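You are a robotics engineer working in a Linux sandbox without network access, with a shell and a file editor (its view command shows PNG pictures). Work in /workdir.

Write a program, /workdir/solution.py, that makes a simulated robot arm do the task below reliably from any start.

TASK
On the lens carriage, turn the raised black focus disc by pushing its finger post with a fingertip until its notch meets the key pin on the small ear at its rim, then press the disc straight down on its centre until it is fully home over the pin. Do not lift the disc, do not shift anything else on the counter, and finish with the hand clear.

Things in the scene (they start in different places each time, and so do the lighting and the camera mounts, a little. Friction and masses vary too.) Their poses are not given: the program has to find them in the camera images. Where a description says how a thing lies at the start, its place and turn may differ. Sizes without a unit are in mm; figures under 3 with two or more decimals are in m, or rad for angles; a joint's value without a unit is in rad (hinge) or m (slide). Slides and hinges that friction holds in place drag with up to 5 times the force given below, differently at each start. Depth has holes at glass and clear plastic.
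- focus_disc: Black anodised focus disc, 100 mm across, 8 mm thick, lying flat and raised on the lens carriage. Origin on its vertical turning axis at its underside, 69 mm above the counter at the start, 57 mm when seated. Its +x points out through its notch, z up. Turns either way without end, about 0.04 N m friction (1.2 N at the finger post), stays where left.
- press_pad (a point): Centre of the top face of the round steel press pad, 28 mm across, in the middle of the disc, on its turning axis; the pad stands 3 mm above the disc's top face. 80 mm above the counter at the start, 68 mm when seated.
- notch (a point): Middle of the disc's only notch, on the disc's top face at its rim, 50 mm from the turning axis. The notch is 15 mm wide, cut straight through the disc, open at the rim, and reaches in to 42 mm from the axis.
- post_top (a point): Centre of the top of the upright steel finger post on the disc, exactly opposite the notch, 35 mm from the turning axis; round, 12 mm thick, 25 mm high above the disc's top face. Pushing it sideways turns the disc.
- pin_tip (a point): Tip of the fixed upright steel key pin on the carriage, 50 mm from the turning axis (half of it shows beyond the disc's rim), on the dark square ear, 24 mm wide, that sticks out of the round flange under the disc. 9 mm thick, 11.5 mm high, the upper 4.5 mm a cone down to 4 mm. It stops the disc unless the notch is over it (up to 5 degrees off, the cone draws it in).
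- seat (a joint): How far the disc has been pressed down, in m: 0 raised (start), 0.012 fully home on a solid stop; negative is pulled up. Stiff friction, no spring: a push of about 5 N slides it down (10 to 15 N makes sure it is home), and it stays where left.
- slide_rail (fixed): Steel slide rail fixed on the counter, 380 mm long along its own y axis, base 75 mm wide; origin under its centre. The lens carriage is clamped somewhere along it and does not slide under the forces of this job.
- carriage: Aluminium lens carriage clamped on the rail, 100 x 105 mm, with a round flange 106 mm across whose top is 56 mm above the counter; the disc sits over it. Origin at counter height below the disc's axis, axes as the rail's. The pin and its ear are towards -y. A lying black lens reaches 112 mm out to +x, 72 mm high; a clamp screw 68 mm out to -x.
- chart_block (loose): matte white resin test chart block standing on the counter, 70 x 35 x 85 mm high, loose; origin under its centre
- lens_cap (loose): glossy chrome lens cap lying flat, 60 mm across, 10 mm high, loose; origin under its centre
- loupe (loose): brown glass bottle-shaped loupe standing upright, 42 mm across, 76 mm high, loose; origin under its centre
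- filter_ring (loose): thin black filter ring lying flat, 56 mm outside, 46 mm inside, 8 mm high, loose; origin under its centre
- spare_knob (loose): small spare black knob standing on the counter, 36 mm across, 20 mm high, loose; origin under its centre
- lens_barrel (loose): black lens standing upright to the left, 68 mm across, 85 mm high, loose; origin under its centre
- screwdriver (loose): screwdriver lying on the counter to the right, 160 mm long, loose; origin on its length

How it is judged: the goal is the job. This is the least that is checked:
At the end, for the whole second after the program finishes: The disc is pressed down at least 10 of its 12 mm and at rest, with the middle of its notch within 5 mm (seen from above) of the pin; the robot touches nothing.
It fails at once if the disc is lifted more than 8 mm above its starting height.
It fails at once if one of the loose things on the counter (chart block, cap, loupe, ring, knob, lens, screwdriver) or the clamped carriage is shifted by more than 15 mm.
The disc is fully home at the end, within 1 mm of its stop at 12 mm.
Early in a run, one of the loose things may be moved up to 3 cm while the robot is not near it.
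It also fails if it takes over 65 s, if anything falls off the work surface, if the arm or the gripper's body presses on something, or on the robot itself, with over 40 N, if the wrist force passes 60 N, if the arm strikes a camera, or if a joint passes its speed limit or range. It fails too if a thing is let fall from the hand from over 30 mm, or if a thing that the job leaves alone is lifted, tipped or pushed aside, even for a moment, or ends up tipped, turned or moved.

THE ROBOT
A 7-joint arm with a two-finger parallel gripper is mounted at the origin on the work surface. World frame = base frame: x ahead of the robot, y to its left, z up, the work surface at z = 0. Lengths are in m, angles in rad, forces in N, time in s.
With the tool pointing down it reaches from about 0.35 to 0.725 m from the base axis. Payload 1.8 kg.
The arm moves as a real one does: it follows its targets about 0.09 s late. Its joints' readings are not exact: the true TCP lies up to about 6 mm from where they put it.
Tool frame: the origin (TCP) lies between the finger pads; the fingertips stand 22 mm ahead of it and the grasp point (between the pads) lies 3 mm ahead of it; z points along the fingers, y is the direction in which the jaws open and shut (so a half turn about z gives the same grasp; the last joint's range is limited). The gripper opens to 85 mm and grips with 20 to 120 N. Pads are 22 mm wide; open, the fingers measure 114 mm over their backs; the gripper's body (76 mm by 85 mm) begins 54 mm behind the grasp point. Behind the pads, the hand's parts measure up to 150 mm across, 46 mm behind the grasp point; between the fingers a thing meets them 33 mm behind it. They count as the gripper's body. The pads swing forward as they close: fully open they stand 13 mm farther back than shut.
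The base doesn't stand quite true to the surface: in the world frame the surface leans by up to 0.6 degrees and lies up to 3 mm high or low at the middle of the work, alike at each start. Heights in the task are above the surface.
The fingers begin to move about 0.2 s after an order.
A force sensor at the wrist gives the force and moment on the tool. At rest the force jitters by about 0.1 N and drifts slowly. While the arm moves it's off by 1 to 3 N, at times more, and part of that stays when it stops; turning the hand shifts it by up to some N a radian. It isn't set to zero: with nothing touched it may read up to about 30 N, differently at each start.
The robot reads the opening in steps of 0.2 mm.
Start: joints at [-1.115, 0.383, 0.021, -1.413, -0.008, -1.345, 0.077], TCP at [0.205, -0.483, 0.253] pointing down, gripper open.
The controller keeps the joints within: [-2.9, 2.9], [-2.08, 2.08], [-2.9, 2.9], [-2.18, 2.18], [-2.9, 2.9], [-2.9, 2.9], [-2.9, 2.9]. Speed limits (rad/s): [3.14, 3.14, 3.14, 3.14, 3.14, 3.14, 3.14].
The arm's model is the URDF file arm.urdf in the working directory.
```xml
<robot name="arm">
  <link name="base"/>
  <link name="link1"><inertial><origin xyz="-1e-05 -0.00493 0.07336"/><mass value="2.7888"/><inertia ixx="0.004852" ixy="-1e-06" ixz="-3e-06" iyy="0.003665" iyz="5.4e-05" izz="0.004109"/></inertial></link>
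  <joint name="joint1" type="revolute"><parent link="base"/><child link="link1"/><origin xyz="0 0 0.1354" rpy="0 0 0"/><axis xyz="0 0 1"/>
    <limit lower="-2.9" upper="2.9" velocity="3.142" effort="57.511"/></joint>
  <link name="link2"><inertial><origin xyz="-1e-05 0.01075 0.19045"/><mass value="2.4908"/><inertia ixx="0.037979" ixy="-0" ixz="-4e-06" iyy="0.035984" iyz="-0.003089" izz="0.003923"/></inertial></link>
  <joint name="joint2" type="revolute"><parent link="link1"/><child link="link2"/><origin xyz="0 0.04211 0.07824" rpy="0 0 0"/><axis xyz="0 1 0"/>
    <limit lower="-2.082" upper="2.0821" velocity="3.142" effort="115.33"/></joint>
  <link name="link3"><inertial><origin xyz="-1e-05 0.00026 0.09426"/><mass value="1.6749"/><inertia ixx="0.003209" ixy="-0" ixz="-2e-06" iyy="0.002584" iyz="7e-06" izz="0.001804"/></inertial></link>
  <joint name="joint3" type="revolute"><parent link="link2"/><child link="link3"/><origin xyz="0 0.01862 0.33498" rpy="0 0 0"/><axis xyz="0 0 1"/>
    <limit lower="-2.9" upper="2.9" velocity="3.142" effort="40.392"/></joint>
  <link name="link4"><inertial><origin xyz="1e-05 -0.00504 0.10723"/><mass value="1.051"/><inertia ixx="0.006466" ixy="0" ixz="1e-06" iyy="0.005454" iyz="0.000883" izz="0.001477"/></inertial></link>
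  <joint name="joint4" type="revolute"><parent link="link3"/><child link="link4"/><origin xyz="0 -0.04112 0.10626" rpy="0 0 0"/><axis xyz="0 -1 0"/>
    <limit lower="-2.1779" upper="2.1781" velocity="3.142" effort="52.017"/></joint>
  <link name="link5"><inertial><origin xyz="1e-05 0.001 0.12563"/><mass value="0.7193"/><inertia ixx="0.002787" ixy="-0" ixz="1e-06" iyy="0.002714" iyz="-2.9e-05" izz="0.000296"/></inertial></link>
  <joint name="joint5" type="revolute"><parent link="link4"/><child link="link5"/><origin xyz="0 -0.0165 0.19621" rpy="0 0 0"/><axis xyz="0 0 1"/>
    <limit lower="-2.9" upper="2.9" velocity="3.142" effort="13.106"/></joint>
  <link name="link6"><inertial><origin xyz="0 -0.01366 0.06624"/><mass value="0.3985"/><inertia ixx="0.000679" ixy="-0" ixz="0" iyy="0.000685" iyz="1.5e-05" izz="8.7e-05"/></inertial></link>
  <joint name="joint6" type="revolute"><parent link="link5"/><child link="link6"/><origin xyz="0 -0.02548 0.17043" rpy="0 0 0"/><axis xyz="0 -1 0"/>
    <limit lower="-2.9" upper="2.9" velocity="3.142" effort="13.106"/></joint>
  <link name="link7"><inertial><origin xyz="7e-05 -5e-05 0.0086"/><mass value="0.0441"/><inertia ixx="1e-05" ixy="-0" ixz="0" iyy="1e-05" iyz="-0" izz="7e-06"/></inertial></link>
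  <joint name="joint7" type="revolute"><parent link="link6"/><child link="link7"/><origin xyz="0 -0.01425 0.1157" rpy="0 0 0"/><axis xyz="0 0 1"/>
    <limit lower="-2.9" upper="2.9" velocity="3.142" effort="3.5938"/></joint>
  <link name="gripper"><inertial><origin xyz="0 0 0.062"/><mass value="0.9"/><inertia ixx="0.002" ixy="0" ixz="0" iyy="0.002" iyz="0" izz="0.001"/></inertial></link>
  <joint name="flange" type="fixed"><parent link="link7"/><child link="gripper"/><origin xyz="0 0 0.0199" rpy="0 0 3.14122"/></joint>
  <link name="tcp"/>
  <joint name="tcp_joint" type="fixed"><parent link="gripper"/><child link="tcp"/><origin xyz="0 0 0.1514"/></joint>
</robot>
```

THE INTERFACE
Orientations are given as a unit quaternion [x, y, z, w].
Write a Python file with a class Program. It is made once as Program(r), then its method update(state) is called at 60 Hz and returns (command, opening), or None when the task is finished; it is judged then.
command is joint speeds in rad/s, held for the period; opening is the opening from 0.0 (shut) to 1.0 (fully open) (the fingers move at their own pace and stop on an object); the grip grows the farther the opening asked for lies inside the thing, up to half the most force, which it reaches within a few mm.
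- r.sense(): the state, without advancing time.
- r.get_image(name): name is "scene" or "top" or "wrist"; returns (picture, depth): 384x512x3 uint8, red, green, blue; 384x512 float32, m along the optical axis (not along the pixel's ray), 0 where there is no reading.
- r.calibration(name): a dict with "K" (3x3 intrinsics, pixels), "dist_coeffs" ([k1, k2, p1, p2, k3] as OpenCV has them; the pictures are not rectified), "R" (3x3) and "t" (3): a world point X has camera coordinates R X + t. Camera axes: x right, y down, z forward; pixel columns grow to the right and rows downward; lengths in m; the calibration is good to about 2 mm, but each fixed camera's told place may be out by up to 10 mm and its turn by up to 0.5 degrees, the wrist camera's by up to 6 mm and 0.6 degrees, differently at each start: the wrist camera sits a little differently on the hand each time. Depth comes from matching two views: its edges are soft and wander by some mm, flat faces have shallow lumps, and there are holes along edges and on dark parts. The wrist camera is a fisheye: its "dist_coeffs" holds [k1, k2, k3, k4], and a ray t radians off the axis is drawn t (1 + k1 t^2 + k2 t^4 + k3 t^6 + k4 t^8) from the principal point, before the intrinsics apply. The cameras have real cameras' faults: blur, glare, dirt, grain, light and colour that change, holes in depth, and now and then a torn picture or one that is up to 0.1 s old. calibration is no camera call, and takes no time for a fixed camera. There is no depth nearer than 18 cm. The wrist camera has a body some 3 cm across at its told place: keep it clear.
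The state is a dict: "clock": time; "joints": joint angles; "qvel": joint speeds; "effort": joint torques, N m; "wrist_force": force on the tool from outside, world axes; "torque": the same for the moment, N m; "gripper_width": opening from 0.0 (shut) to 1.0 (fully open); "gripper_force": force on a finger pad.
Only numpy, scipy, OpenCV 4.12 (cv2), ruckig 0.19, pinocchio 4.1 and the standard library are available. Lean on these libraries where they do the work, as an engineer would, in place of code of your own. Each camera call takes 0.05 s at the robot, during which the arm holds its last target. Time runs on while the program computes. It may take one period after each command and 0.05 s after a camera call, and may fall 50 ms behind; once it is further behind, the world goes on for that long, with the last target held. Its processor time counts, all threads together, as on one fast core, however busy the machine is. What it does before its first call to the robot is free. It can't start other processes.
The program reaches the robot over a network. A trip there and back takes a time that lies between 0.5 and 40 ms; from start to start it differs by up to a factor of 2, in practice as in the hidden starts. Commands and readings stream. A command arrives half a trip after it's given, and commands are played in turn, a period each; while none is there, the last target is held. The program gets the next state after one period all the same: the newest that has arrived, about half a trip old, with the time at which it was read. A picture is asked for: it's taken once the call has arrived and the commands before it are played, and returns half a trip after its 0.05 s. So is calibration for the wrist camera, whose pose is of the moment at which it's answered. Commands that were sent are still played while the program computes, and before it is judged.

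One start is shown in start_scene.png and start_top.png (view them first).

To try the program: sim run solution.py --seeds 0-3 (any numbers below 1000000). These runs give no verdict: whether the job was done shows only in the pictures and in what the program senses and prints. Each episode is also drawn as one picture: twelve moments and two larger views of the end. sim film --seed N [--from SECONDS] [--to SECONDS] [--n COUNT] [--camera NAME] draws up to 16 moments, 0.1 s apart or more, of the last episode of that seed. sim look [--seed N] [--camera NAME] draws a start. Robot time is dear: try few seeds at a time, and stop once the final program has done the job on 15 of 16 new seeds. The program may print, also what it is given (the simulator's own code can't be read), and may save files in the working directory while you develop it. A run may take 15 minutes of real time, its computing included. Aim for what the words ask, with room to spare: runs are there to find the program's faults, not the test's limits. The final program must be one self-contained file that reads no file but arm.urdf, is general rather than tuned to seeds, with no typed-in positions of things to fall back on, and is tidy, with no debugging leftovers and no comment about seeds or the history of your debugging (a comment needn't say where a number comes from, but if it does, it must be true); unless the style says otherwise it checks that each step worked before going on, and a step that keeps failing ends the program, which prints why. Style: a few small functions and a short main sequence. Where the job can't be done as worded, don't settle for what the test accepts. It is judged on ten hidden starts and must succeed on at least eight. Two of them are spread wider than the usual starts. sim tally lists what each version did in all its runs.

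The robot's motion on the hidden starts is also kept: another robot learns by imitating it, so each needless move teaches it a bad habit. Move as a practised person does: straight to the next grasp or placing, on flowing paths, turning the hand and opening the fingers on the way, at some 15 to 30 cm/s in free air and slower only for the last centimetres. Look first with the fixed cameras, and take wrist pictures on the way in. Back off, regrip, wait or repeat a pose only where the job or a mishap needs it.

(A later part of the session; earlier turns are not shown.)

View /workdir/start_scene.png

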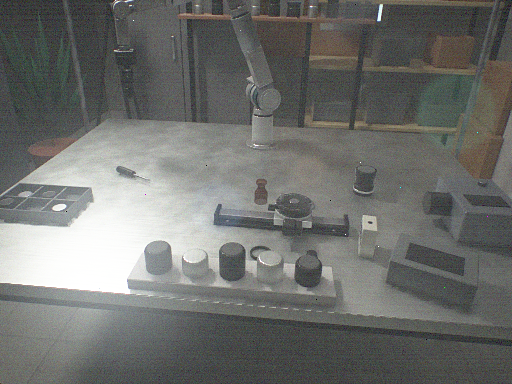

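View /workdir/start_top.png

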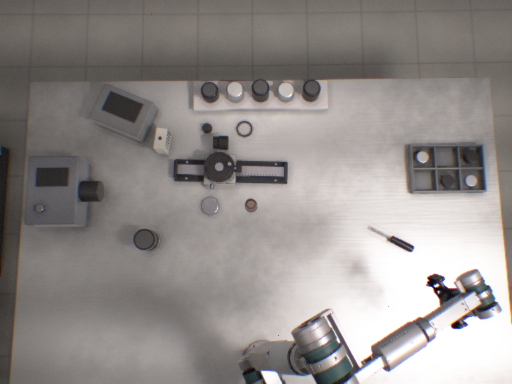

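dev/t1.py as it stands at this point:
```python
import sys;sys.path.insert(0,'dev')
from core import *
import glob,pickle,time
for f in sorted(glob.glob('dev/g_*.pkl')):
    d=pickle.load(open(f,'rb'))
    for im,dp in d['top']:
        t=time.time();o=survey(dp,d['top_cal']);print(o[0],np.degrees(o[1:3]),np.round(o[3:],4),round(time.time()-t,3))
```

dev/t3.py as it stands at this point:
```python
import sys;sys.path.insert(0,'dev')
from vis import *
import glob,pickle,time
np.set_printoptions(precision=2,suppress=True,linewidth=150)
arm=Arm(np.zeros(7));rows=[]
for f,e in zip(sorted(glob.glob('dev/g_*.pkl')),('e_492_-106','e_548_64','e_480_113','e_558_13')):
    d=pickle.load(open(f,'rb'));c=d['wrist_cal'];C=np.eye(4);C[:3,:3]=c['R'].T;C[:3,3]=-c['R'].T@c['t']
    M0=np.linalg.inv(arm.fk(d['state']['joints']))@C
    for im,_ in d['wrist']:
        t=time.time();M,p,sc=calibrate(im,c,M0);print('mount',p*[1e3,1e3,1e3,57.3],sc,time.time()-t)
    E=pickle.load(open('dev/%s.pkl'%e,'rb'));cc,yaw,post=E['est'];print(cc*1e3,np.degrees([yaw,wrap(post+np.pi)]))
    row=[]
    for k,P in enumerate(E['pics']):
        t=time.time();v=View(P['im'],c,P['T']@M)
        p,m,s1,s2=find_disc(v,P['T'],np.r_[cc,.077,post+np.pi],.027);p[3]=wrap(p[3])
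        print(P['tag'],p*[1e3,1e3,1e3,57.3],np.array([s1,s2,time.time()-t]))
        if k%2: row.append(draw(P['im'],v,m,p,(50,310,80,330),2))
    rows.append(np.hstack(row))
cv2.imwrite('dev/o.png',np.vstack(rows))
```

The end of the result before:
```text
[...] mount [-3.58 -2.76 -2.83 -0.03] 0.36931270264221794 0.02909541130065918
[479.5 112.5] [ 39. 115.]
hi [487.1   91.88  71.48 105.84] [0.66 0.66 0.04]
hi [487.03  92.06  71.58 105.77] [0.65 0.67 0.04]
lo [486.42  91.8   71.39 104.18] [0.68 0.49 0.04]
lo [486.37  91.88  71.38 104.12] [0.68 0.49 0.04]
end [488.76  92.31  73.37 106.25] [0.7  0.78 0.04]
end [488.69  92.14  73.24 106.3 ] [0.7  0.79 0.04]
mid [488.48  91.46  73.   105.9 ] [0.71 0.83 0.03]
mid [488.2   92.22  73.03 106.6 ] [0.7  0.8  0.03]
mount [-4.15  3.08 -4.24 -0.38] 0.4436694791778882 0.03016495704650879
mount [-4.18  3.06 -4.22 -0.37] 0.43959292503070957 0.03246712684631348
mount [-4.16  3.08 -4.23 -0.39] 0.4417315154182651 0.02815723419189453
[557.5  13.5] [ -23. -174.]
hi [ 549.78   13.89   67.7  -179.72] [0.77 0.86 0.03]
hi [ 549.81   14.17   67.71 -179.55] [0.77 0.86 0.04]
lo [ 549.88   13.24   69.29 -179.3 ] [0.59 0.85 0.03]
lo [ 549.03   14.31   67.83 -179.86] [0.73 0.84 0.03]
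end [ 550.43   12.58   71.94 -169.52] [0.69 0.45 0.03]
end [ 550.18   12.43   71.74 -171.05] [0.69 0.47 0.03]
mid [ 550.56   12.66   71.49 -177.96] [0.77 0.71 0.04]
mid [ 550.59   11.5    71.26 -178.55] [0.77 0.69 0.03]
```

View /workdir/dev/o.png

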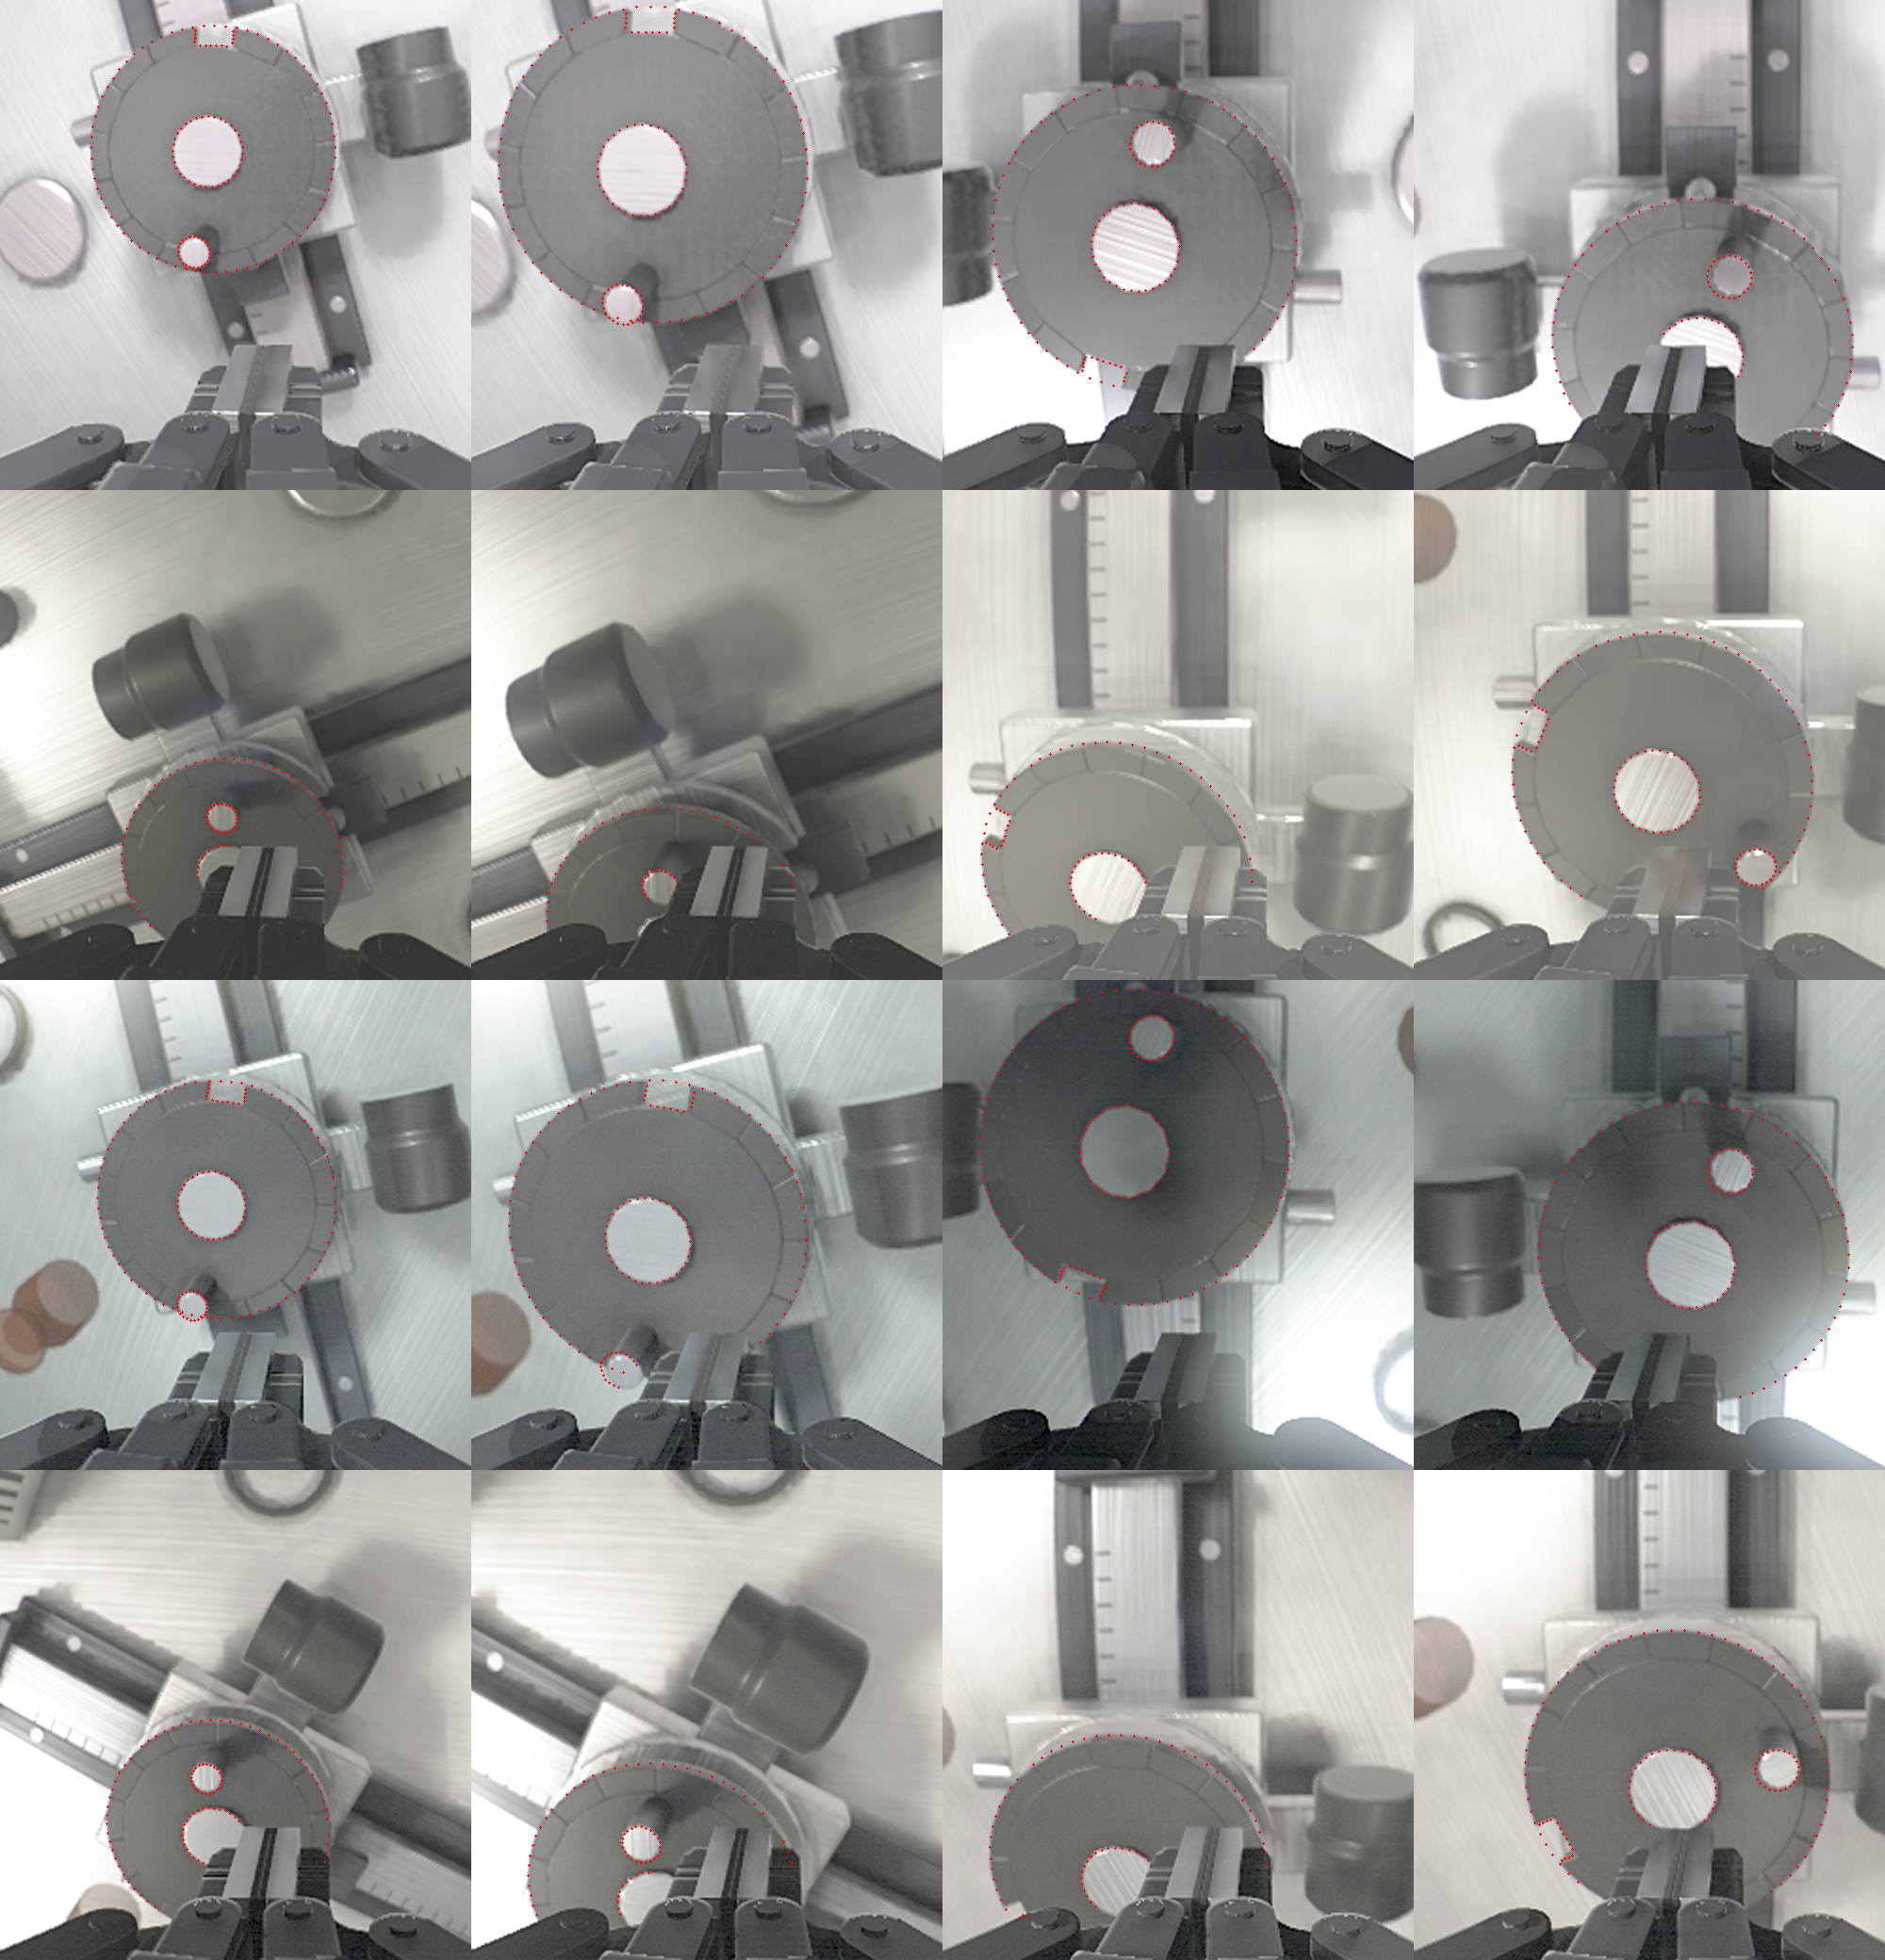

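```bash
cd /workdir; cat > solution.py <<'E'
"""Turn the focus disc by its finger post until the notch meets the key pin, then press it home.

The top camera's depth gives the carriage roughly. Edge models fitted to wrist pictures give the
disc and the rail exactly. The shut fingers push the post round with the flat of one fingertip
while the hand turns with the disc, then slide in to the centre and press.

A pose is [x, y, z, turn]: for the disc, the centre of its top face and the direction of its notch.
"""
import os

import cv2
import numpy as np
import pinocchio as pin
import ruckig
from scipy import ndimage

cv2.setNumThreads(1)

DT = 1 / 60
START_JOINTS = [-1.115, 0.383, 0.021, -1.413, -0.008, -1.345, 0.077]
TIP = 0.022                  # shut fingertips ahead of the TCP
FINGER_T = 0.0075            # thickness of a fingertip
WRIST_RANGE = 2.75           # the part of the last joint's range that plans may use

DISC_TOP, DISC_R, DISC_T = 0.077, 0.05, 0.008
PAD_R, PAD_H = 0.014, 0.003
POST_AT, POST_R, POST_H = 0.035, 0.006, 0.025
STROKE = 0.012

PUSH_H, OVER_H, LOOK_H = 0.014, 0.04, 0.11      # fingertip heights over the disc
RUN_UP = np.radians(12)      # the finger comes down this far behind the post
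ALIGNED = np.radians(3)
PRESS_FORCE = 32.0           # above the stiffest seat friction, 25 N
BUMP_FORCE = 18.0
TRIES = 4


class Failure(Exception):
    """A step did not work and cannot be put right."""


def wrap(angle):
    return (angle + np.pi) % (2 * np.pi) - np.pi


def unit(angle):
    return np.stack([np.cos(angle), np.sin(angle)], -1)


def rot(angle):
    return np.stack([unit(angle), unit(angle + np.pi / 2)], -1)


def grid(*axes):
    return np.stack(np.meshgrid(*axes, indexing="ij"), -1).reshape(-1, len(axes))


def span(reach, step):
    return np.arange(-reach, reach + step / 2, step)


# ---------------------------------------------------------------- top camera

MAP_CORNER, MAP_SHAPE, MAP_CELL = np.array([0.18, -0.51]), (240, 340), 0.003


def height_map(depth, cal):
    """Heights over the counter on a grid across the arm's reach; NaN where there is no depth."""
    v, u = np.nonzero(depth)
    rays = cv2.undistortPoints(np.c_[u, v].astype(np.float32)[:, None], cal["K"], cal["dist_coeffs"])
    pts = (np.c_[rays[:, 0], np.ones(len(u))] * depth[v, u, None] - cal["t"]) @ cal["R"]
    cell = np.floor((pts[:, :2] - MAP_CORNER) / MAP_CELL).astype(int)
    keep = ((cell >= 0) & (cell < MAP_SHAPE)).all(1) & (abs(pts[:, 2]) < 0.13)
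    z, plane = pts[keep, 2], np.c_[pts[keep, :2], np.ones(keep.sum())]
    height = z - np.median(z)
    for tolerance in (0.012, 0.005):
        flat = np.flatnonzero(abs(height) < tolerance)[::5]
        height = z - plane @ np.linalg.lstsq(plane[flat], z[flat], rcond=None)[0]
    index = np.ravel_multi_index(cell[keep].T, MAP_SHAPE)
    total, count = (cv2.GaussianBlur(np.bincount(index, w, np.prod(MAP_SHAPE)).reshape(MAP_SHAPE)
                                     .astype(np.float32), (0, 0), 0.8) for w in (height, None))
    return total / np.where(count > 0.1, count, np.nan)


def survey(depth, cal):
    """Rough pose of the disc and direction of the pin from its axis, or None."""
    heights = height_map(depth, cal)
    level = np.nan_to_num(np.clip(1 - abs(heights - DISC_TOP) / 0.02, 0, 1), nan=0.4)
    radius = np.hypot(*np.mgrid[-22:23, -22:23]) * MAP_CELL
    inside, ring = radius < 0.048, (radius > 0.052) & (radius < 0.066)
    match = cv2.filter2D(level, -1, inside / inside.sum() - ring / ring.sum())
    centre = MAP_CORNER + MAP_CELL * (np.array(np.unravel_index(match.argmax(), MAP_SHAPE)) + 0.5)
    turns = np.radians(np.arange(360))

    def mean_height(xs, ys, low, high):
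        cells = ((centre - MAP_CORNER)[:, None] + rot(turns) @ grid(xs, ys).T) / MAP_CELL - 0.5
        h = ndimage.map_coordinates(heights, cells.swapaxes(0, 1), order=1, cval=np.nan)
        return np.nan_to_num(np.clip(h, low, high), nan=low).mean(1)

    along = np.r_[-0.28:-0.07:0.01, 0.08:0.29:0.01]
    rail = (mean_height(span(0.03, 0.01), along, 0, 0.02)
            - mean_height([-0.055, -0.047, 0.047, 0.055], along, 0, 0.02))
    lens = mean_height(0.09 + span(0.015, 0.005), span(0.015, 0.005), 0, 0.07)
    post = mean_height(span(0.003, 0.003) - POST_AT, span(0.003, 0.003), DISC_TOP, DISC_TOP + POST_H)
    carriage = np.argmax(rail + 0.1 * lens)
    if match.max() < 0.5 or rail[carriage] < 0.004:
        return None
    return np.r_[centre, DISC_TOP, turns[post.argmax()]], turns[carriage] - np.pi / 2


# ---------------------------------------------------------------- wrist camera
# An edge model has rows [point, tangent]. Seen from the camera, the brighter side is expected on
# the tangent's right.

def outline(corners, counts):
    sides = zip(np.array(corners[:-1]), np.array(corners[1:]), counts)
    return np.vstack([np.c_[np.linspace(a, b, n + 2)[1:-1], np.tile((b - a) / np.linalg.norm(b - a), (n, 1))]
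                      for a, b, n in sides])


def circle(x, z, radius, angles, sense):
    zero = np.zeros(len(angles))
    return np.c_[[x, 0] + radius * unit(angles), z + zero, sense * unit(angles + np.pi / 2), zero]


def placed(model, poses):
    """The model's points and tangents at each of the poses."""
    poses = np.atleast_2d(poses)
    turn = np.tile(np.eye(3), (len(poses), 1, 1))
    turn[:, :2, :2] = rot(-poses[:, 3])
    return model[:, :3] @ turn + poses[:, None, :3], model[:, 3:] @ turn


class View:
    """A wrist picture taken with the hand at `hand` and the camera at `mount` on it (both 4x4)."""

    def __init__(self, picture, cal, hand, mount):
        self.cal, self.hand, self.mount, self.camera = cal, hand, mount, hand @ mount
        grey = cv2.GaussianBlur(cv2.cvtColor(picture.astype(np.float32), cv2.COLOR_RGB2GRAY), (0, 0), 0.9)
        light = 8 * (cv2.blur(grey, (15, 15)) + 5)
        self.gradient = cv2.merge([cv2.Sobel(grey, -1, 1, 0) / light, cv2.Sobel(grey, -1, 0, 1) / light])

    def pixels(self, pts):
        p = ((pts - self.camera[:3, 3]) @ self.camera[:3, :3]).reshape(-1, 1, 3)
        px = cv2.fisheye.distortPoints(p[..., :2] / p[..., 2:], self.cal["K"], self.cal["dist_coeffs"])
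        return px.reshape(*pts.shape[:-1], 2)

    def edges(self, model, poses):
        """Pixels and normals of the model's edges at each of the poses."""
        pts, tangents = placed(model, poses)
        px = self.pixels(pts)
        step = self.pixels(pts + 5e-4 * tangents) - px
        return px, step[..., ::-1] * [-1, 1] / np.hypot(step[..., :1], step[..., 1:])

    def slopes(self, px, normals):
        g = cv2.remap(self.gradient, px.astype(np.float32), None, cv2.INTER_LINEAR)
        return (g[..., 0] * normals[..., 0] + g[..., 1] * normals[..., 1],
                g[..., 0] * normals[..., 1] - g[..., 1] * normals[..., 0])

    def contrast(self, px, normals):
        across, along = self.slopes(px, normals)
        return np.maximum(np.maximum(across, -0.3 * across) - abs(along), 0)

    def scores(self, model, poses):
        """How well the model's edges show at each of the poses, from 0 to 1."""
        contrast = self.contrast(*self.edges(model, poses))
        return (contrast / (contrast + 0.04)).mean(1)

    def best(self, model, poses):
        return poses[self.scores(model, poses).argmax()]

    def refine(self, model, pose, free=(0, 1, 2, 3)):
        """Robust least-squares fit of the free coordinates of the pose to the nearest edges."""
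        steps = np.diag([1e-3, 1e-3, 1e-3, 0.02])[list(free)]
        for reach in (3, 2, 1.5):
            px, normals = self.edges(model, np.vstack([pose, pose + steps]))
            jac = ((px[1:] - px[0]) * normals[0]).sum(-1).T
            offsets, normal = span(reach, 0.25), normals[0, :, None]
            profile = self.contrast(px[0, :, None] + offsets[:, None] * normal, normal)
            peak = profile.max(1)
            crest = np.maximum(profile - 0.7 * peak[:, None], 0) + 1e-9
            miss = crest @ offsets / crest.sum(1)
            trust = peak / (peak + 0.04) * (abs(offsets[profile.argmax(1)]) < reach)
            move = np.zeros(len(steps))
            for scale in (2, 1, 0.5, 0.5):
                weighted = jac.T * trust / (1 + ((miss - jac @ move) / scale) ** 2)
                move = np.linalg.solve(weighted @ jac + 0.05 * np.eye(len(steps)), weighted @ miss)
            pose = pose + move @ steps
        return pose

    def sees(self, pts):
        """Which points the shut hand does not hide, from its outline in the fingers' near side plane."""
        eye = self.mount[:3, 3]
        ray = (pts - self.hand[:3, 3]) @ self.hand[:3, :3] - eye
        hit = eye + ray * (0.011 - eye[0]) / np.minimum(ray[..., :1], -1e-6)
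        return hit[..., 2] > np.interp(abs(hit[..., 1]), [0.009, 0.0095, 0.016, 0.02, 0.05],
                                       [0.025, 0.002, 0.002, -0.022, -0.024])


def find_mount(view):
    """The camera's true place on the hand from the open finger pads, or None. `view` is in the tool frame."""
    x, y, z = 0.011, 0.0425, TIP - 0.013
    corners = np.array([[-x, y, z - 0.02], [-x, y, z], [x, y, z], [x, y + FINGER_T, z],
                        [x, y + FINGER_T, z - 0.012]])
    model = np.vstack([outline(corners, [12, 12, 10, 6]), outline(corners[::-1] * [1, -1, 1], [6, 10, 12, 12])])
    ray = [0, 0, z] - view.mount[:3, 3]
    shifts = np.vstack([np.eye(4)[:2], np.r_[ray / np.linalg.norm(ray), 0]])
    pose = view.best(model[::2], grid(span(0.01, 0.001), span(0.01, 0.001), span(0.004, 0.004)) @ shifts)
    pose = view.refine(model, pose)
    if view.scores(model, pose)[0] < 0.2:
        return None
    error = pin.SE3(pin.rpy.rpyToMatrix(0, 0, pose[3]), pose[:3])
    return error.inverse().homogeneous @ view.mount


ANGLES = np.radians(np.arange(0, 360, 5))
MARKS = np.vstack([circle(-POST_AT, POST_H, POST_R, ANGLES[::3], -1),
                   outline([[0.0495, -0.0075, 0], [0.042, -0.0075, 0], [0.042, 0.0075, 0], [0.0495, 0.0075, 0]],
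                           [4, 6, 4])])


def disc_edges(view, pose):
    """What shows of the disc at a pose: its round edges (rim, pad) and its marks (post, notch)."""
    wall_shows = unit(ANGLES + pose[3]) @ (view.camera[:2, 3] - pose[:2]) > DISC_R
    rounds = np.vstack([circle(0, -DISC_T * wall_shows, DISC_R, ANGLES, 1), circle(0, PAD_H, PAD_R, ANGLES[::2], -1)])
    return [model[view.sees(placed(model, pose)[0][0])] for model in (rounds, MARKS)]


def find_disc(view, guess, reach, turn_reach, depth_reach):
    """The disc's pose within the given reaches of a guess, or None."""
    fine, near = 0.0015, span(0.0015, 0.0015)
    pose = view.best(disc_edges(view, guess)[0][::2], guess + grid(span(reach, fine), span(reach, fine), [0], [0]))
    rounds = disc_edges(view, pose)[0]
    pose = view.best(rounds, pose + grid(near, near, span(depth_reach, 0.003), [0]))
    free = (0, 1, 2) if depth_reach else (0, 1)
    pose = view.refine(rounds, pose, free)
    pose = view.best(MARKS, pose + grid([0], [0], [0], span(turn_reach, 0.025)))
    rounds, marks = disc_edges(view, pose)
    pose = view.refine(np.vstack([rounds, marks]), pose, free + (3,))
    if len(marks) < 6 or view.scores(rounds, pose)[0] < 0.35 or view.scores(marks, pose)[0] < 0.3:
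        return None
    return pose


def find_pin(view, disc, guess):
    """Direction of the pin from the disc's axis: the one, near the guess, in which the rail's edges run."""
    across, turns = span(0.055, 0.0005), span(0.09, 0.003)
    sharpness = np.zeros(len(turns))
    for side in (-1, 1):
        along = side * np.arange(0.055, 0.18, 0.003)
        lines = grid(along, across, [-0.06], [1], [0], [0])
        pose = np.r_[disc[:3], guess]
        px, normals = view.edges(lines, pose)
        slope = view.slopes(px, normals)[0] * view.sees(placed(lines, pose)[0])
        slope = np.tanh(slope / 0.1).reshape(len(along), -1).astype(np.float32)
        for i, turn in enumerate(turns):
            shear = np.array([[1, turn * side * 0.003 / 0.0005, turn * along[0] / 0.0005], [0, 1, 0]])
            straightened = cv2.warpAffine(slope, shear, slope.shape[::-1], flags=cv2.INTER_LINEAR | cv2.WARP_INVERSE_MAP)
            sharpness[i] += np.square(straightened.sum(0)).sum()
    peak = ndimage.gaussian_filter1d(sharpness, 1.5).argmax()
    return guess + turns[peak] if 0 < peak < len(turns) - 1 else None


# ---------------------------------------------------------------- motion

class Hand:
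    """Steers the fingertips, pointing down, along jerk-limited paths.

    Its coordinates are a pivot (x, y), the tips' height z, the hand's yaw, and the tips' offset from
    the pivot along (a) and across (b) the hand. Changing yaw alone carries the tips round the pivot.
    """
    AXES = ("x", "y", "z", "yaw", "a", "b")

    def __init__(self):
        self.model = pin.buildModelFromUrdf(os.path.join(os.path.dirname(os.path.abspath(__file__)), "arm.urdf"))
        self.data, self.tcp = self.model.createData(), self.model.getFrameId("tcp")
        self.joints = np.array(START_JOINTS)
        self.planner, self.plan, self.out = ruckig.Ruckig(6, DT), ruckig.InputParameter(6), ruckig.OutputParameter(6)
        tool = self.frame(self.joints)
        self.plan.current_position = self.plan.target_position = [
            *tool[:3, 3] - [0, 0, TIP], np.arctan2(tool[1, 0], tool[0, 0]), 0, 0]
        self.plan.max_acceleration = [0.6, 0.6, 0.6, 4, 0.6, 0.6]
        self.plan.max_jerk = [4, 4, 4, 25, 4, 4]
        self.time_left = 0

    def frame(self, joints):
        pin.framesForwardKinematics(self.model, self.data, joints)
        return self.data.oMf[self.tcp].homogeneous.copy()

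    def at(self, axis):
        return self.plan.current_position[self.AXES.index(axis)]

    def near(self, tolerance, *axes):
        gap = np.subtract(self.plan.target_position, self.plan.current_position) * [1, 1, 1, POST_AT, 1, 1]
        return all(abs(gap[self.AXES.index(axis)]) <= tolerance for axis in axes or self.AXES)

    def aim(self, speed=0.15, climb=0.15, spin=1.5, together=False, **goal):
        """Head for new coordinates; they arrive together or each as soon as it can."""
        self.plan.target_position = [goal.get(axis, old) for axis, old in zip(self.AXES, self.plan.target_position)]
        self.plan.max_velocity = [speed, speed, climb, spin, speed, speed]
        self.plan.synchronization = ruckig.Synchronization.Phase if together else ruckig.Synchronization.No
        self.time_left = np.inf

    def step(self):
        """Joint speeds for the next period."""
        self.planner.update(self.plan, self.out)
        self.out.pass_to_input(self.plan)
        self.time_left = self.out.trajectory.duration - self.out.time
        x, y, z, yaw, *offset = self.out.new_position
        tool = self.frame(self.joints)
        jacobian = pin.computeFrameJacobian(self.model, self.data, self.joints, self.tcp, pin.LOCAL_WORLD_ALIGNED)
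        error = np.r_[np.r_[[x, y] + rot(yaw) @ offset, z + TIP] - tool[:3, 3],
                      pin.log3(pin.rpy.rpyToMatrix(np.pi, 0, yaw) @ tool[:3, :3].T) * [0.1, 0.1, 1], 0]
        move = np.linalg.solve(np.vstack([jacobian, np.eye(7)[2]]), error)      # the elbow does not swivel
        move /= max(1, abs(move).max() / (2.6 * DT))
        self.joints += move
        return move / DT


def plan_push(disc, pin_dir, yaw_now):
    """The hand's yaw and offset when it meets the post, and the turn from there.

    The hand lies along the disc's diameter, its camera over the notch's side or over the post's,
    and pushes with the back of whichever finger leads.
    """
    short = wrap(pin_dir - disc[3])
    bearing = np.arctan2(disc[1], disc[0])
    plans = []
    for turn in (short, short - np.copysign(2 * np.pi, short)):
        for post_side in (-1, 1):
            yaw = bearing + wrap(disc[3] + (post_side > 0) * np.pi - bearing)
            if max(abs(yaw - np.sign(turn) * RUN_UP - bearing), abs(yaw + turn - bearing)) < WRIST_RANGE:
                offset = dict(a=post_side * POST_AT - 0.004, b=-post_side * np.sign(turn) * (FINGER_T + POST_R))
                plans.append((abs(turn) + 0.1 * abs(yaw - yaw_now), yaw, offset, turn))
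    if not plans:
        raise Failure("the wrist cannot make the turn")
    return min(plans, key=lambda plan: plan[0])[1:]


# ---------------------------------------------------------------- the job

class Program:
    def __init__(self, robot):
        self.robot, self.hand, self.job = robot, Hand(), self.main()
        self.state = self.lens = self.mount = self.disc = self.pin_dir = None

    def update(self, state):
        self.state = state
        try:
            speeds = next(self.job, None)
        except Failure as why:
            print("Stopped:", why)
            return None
        return None if speeds is None else (speeds, 0.0)

    def main(self):
        self.look_around()
        yield from self.come_in()
        for _ in range(TRIES):
            if not self.aligned():
                yield from self.turn_disc()
            if self.aligned() and (yield from self.press_disc()):
                print("The disc is home.")
                return
        yield from self.withdraw()
        raise Failure("the disc would not go home over the pin")

    def aligned(self):
        return abs(wrap(self.pin_dir - self.disc[3])) < ALIGNED

    def run(self, until, guard=BUMP_FORCE):
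        """Move on until a condition holds; False if the hand met more than `guard` newtons first."""
        rest = self.state["wrist_force"]
        while not until():
            yield self.hand.step()
            if np.linalg.norm(self.state["wrist_force"] - rest) > guard:
                return False
        return True

    def look_around(self):
        """Before moving: find the carriage, and the wrist camera's place on the hand."""
        told = self.lens = self.robot.calibration("wrist")
        camera = pin.SE3(told["R"], told["t"]).inverse().homogeneous
        mount = np.linalg.inv(self.hand.frame(self.robot.sense()["joints"])) @ camera
        found = None
        for _ in range(TRIES):
            found = found or survey(self.robot.get_image("top")[1], self.robot.calibration("top"))
            if self.mount is None:
                self.mount = find_mount(View(self.robot.get_image("wrist")[0], told, np.eye(4), mount))
            if found and self.mount is not None:
                self.disc, self.pin_dir = found
                return
        raise Failure("the wrist camera does not show the fingers" if found else "the carriage is not in sight")

    def picture(self):
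        before = self.state
        picture = self.robot.get_image("wrist")[0]
        yield self.hand.step()
        share = np.clip(1 - 0.06 / (self.state["clock"] - before["clock"] + 1e-6), 0, 1)
        joints = before["joints"] + share * (self.state["joints"] - before["joints"])
        return View(picture, self.lens, self.hand.frame(joints), self.mount)

    def look(self, reach, turn_reach, depth_reach):
        """Update the disc's pose and the pin's direction from a wrist picture."""
        for _ in range(TRIES):
            view = yield from self.picture()
            disc = find_disc(view, self.disc, reach, turn_reach, depth_reach)
            yield self.hand.step()
            pin_dir = None if disc is None else find_pin(view, disc, self.pin_dir)
            if pin_dir is not None:
                self.disc, self.pin_dir = disc, pin_dir
                return
            for _ in range(6):
                yield self.hand.step()
        yield from self.withdraw()
        raise Failure("the wrist camera does not show the disc and the rail")

    def come_in(self):
        """Swing in over the disc, and look at it on the way down."""
        hand, (x, y, z, _) = self.hand, self.disc
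        yaw, offset, turn = plan_push(self.disc, self.pin_dir, hand.at("yaw"))
        hand.aim(x=x, y=y, z=z + LOOK_H, yaw=yaw - np.sign(turn) * RUN_UP, a=min(offset["a"], 0.01), b=offset["b"],
                 speed=0.26, spin=1.8, together=True)
        yield from self.run(lambda: hand.time_left < 0.3, np.inf)
        hand.aim(z=z + OVER_H + 0.005, speed=0.26, spin=1.8, climb=0.07)
        yield from self.run(lambda: hand.at("z") < z + LOOK_H - 0.028)
        yield from self.look(0.03, np.pi, 0.015)

    def turn_disc(self):
        """Come down behind the post, push it round, slide in to the centre and see where the notch is."""
        hand, (x, y, z, _) = self.hand, self.disc
        yaw, offset, turn = plan_push(self.disc, self.pin_dir, hand.at("yaw"))
        hand.aim(z=z + OVER_H, climb=0.1)
        yield from self.run(lambda: hand.at("z") > z + OVER_H - 0.008, np.inf)
        hand.aim(x=x, y=y, yaw=yaw - np.sign(turn) * RUN_UP, climb=0.1, **offset)
        yield from self.run(lambda: hand.near(0.004, "x", "y", "yaw", "a", "b"))
        hand.aim(z=z + PUSH_H, climb=0.07)
        clear = yield from self.run(lambda: hand.near(0.005))
        hand.aim(yaw=yaw + turn, spin=1.4, climb=0.07)
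        clear = clear and (yield from self.run(lambda: hand.near(0.014)))
        if clear and abs(turn) > 0.7:
            view = yield from self.picture()
        clear = clear and (yield from self.run(lambda: hand.near(1e-5)))
        if not clear:
            yield from self.withdraw()
            yield from self.look(0.012, np.pi, 0.015)
            return
        self.disc[3] = self.pin_dir
        hand.aim(b=offset["b"] * 1.25)
        yield from self.run(lambda: hand.near(0.0025))
        hand.aim(a=0, speed=0.1)
        yield from self.run(lambda: abs(hand.at("a")) < 0.022)
        hand.aim(b=0, speed=0.1)
        yield from self.run(lambda: hand.time_left < -0.08)
        yield from self.look(0.0045, 0.4, 0.006)

    def press_disc(self):
        """Press the pad down to a firm stop, withdraw, and tell whether the disc went home."""
        hand, (x, y, z, _) = self.hand, self.disc
        hand.aim(x=x, y=y, a=0, b=0)
        yield from self.run(lambda: hand.near(0.003))
        rest, force = self.state["wrist_force"][2], 0
        while force < PRESS_FORCE and not hand.near(1e-4, "z") or hand.at("z") > z + PUSH_H - 0.004:
            gap = hand.at("z") - (z + PAD_H - STROKE)
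            hand.aim(z=z - STROKE - 0.012, climb=min(np.interp(gap, [0, 0.004, 0.015], [0.008, 0.015, 0.03]),
                                                    np.interp(force, [8, 20, PRESS_FORCE], [0.03, 0.008, 0.004])))
            yield hand.step()
            force = self.state["wrist_force"][2] - rest
        yield from self.withdraw()
        self.disc[2] -= STROKE / 2
        yield from self.look(0.0045, 0.2, 0.012)
        return force >= PRESS_FORCE and z - self.disc[2] > STROKE - 0.004

    def withdraw(self):
        self.hand.aim(z=self.disc[2] + 0.08, yaw=self.hand.at("yaw"))
        yield from self.run(lambda: self.hand.time_left < -0.12, np.inf)
E
cat > dev/mk.sh <<'E'
cat /workdir/solution.py /workdir/dev/hook.py > /workdir/dev_run.py
E
cat > dev/hook.py <<'E'

import pickle,time
_P=Program
class Program(_P):
    def __init__(s,r):
        s.log=[];s.ev=[];s.imgs=[]
        class R:
            sense=staticmethod(r.sense)
            calibration=staticmethod(r.calibration)
            def get_image(_,n):
                o=r.get_image(n); s.imgs.append((n,s.state['clock'],o,r.calibration(n) if n!='wrist' else None)); return o
        super().__init__(R())
    def picture(s):
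        v=yield from super().picture()
        s.ev.append(dict(t=s.state['clock'],im=s.imgs[-1][2][0],hand=v.hand,mount=v.mount,disc=s.disc.copy(),pin=s.pin_dir,x=np.array(s.hand.plan.current_position)))
        return v
    def look(s,*a):
        n=len(s.ev)
        o=yield from super().look(*a)
        s.ev[-1].update(args=a,res=s.disc.copy(),respin=s.pin_dir)
        print('t=%.2f pics %d'%(s.state['clock'],len(s.ev)-n),np.round(s.disc[:3]*1e3,1),'pin %.1f left %.2f'%(np.degrees(wrap(s.pin_dir)),np.degrees(wrap(s.pin_dir-s.disc[3]))),'a,b',np.round(s.hand.plan.current_position[4:],3))
        return o
    def update(s,st):
        c=super().update(st)
        s.log.append((st,s.hand.joints.copy(),np.array(s.hand.plan.current_position)))
        if c is None:
            d=s.ev[0]['disc'] if s.ev else np.random.rand(2)
            name='r_%d_%d'%(round(d[0]*1e3),round(d[1]*1e3)); print(name)
            pickle.dump(dict(log=s.log,ev=s.ev,imgs=[i for i in s.imgs if i[1]<.01 or i[0]!='wrist'],lens=s.lens),open('/workdir/dev/%s.pkl'%name,'wb'))
        return c
E
cat > dev/t4.py <<'E'
import sys;sys.path.insert(0,'.')
from solution import *
import glob,pickle,time
np.set_printoptions(precision=2,suppress=True,linewidth=150)
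arm=Hand()
for f,e in zip(sorted(glob.glob('dev/g_*.pkl')),('e_492_-106','e_548_64','e_480_113','e_558_13')):
    d=pickle.load(open(f,'rb'));c=d['wrist_cal'];C=np.eye(4);C[:3,:3]=c['R'].T;C[:3,3]=-c['R'].T@c['t']
    M0=np.linalg.inv(arm.frame(d['state']['joints']))@C
    t=time.time();M=find_mount(View(d['wrist'][0][0],c,np.eye(4),M0));print((M-M0)[:3,3]*1e3,time.time()-t)
    t=time.time();g,pd=survey(d['top'][0][1],d['top_cal']);print(g*[1e3,1e3,1e3,57.3],np.degrees(wrap(pd)),time.time()-t)
    E=pickle.load(open('dev/%s.pkl'%e,'rb'))
    for k,P in enumerate(E['pics']):
        t=time.time();v=View(P['im'],c,P['T'],M)
        p=find_disc(v,g,.03,np.pi,.015);t1=time.time()
        if p is None: print('none');continue
        q=find_pin(v,p,pd)
        print(P['tag'],p*[1e3,1e3,1e3,57.3],q and round(np.degrees(wrap(q)),2),np.array([t1-t,time.time()-t1])*1e3)
E
OMP_NUM_THREADS=1 python3 dev/t4.py
```

```text
[ 0.62 -1.3   4.8 ] 0.02754521369934082
[ 493.5 -106.5   77.    59. ] -103.0 0.11139607429504395
hi [ 491.81 -101.38   70.95   56.79] -104.55 [40.92 16.44]
hi [ 491.82 -101.27   71.     56.84] -104.38 [40.1  13.77]
lo [ 491.64 -101.18   71.54   56.78] -103.86 [36.62 16.36]
lo [ 491.73 -101.06   71.57   56.83] -103.86 [37.15 15.21]
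end [ 492.69 -102.08   72.18   57.19] -104.2 [32.59 15.12]
end [ 492.61 -102.21   71.67   57.18] -104.03 [28.69 14.8 ]
mid [ 492.26 -102.14   71.36   57.89] -104.55 [26.27 15.34]
mid [ 492.45 -101.25   71.16   58.12] -104.55 [23.35 15.1 ]
[ 4.31 -1.95  3.77] 0.01853179931640625
[547.5   64.5   77.   160.01] -90.0 0.07627010345458984
hi [535.22  63.15  67.4  155.09] -89.66 [21.97 17.24]
hi [535.31  63.04  68.29 155.11] -89.66 [25.11 15.99]
none
none
end [536.29  62.32  67.54 154.3 ] -89.31 [19.37 15.83]
end [536.04  62.14  66.86 154.41] -89.31 [20.47 15.08]
mid [536.94  63.02  68.24 154.3 ] -89.48 [28.97 15.36]
mid [537.23  62.15  68.85 154.27] -89.31 [31.92 15.52]
[3.57 2.81 2.84] 0.017107486724853516
[481.5  112.5   77.   110.01] -51.00000000000001 0.07668328285217285
hi [487.12  91.93  71.6  105.82] -52.2 [36.51 20.46]
hi [487.03  92.09  71.6  105.76] -52.2 [36.92 16.01]
lo [486.37  91.82  71.58 105.79] -52.2 [33.78 13.12]
lo [486.32  91.88  71.47 105.75] -52.2 [38.57 13.01]
end [488.77  92.29  73.38 106.24] -51.69 [37.78 16.09]
end [488.68  92.12  73.24 106.34] -51.86 [33.48 15.42]
mid [488.51  91.44  73.05 106.38] -52.2 [22.5  15.93]
mid [488.21  92.21  73.07 106.62] -52.03 [25.45 12.98]
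[ 4.03 -2.6   4.27] 0.0222320556640625
[556.5   13.5   77.   185.01] -113.0 0.0921931266784668
hi [549.79  13.88  67.73 180.36] -113.34 [25.27 14.85]
hi [549.93  14.07  68.01 180.55] -113.17 [23.54 14.78]
lo [548.93  14.05  67.24 180.2 ] -113.17 [17.82 15.14]
lo [549.    14.42  67.38 180.18] -113.17 [18.94 14.19]
none
none
mid [550.52  12.71  71.38 181.69] -113.52 [26.5 15.8]
mid [550.58  11.48  71.24 181.46] -113.69 [27.55 14.82]
```

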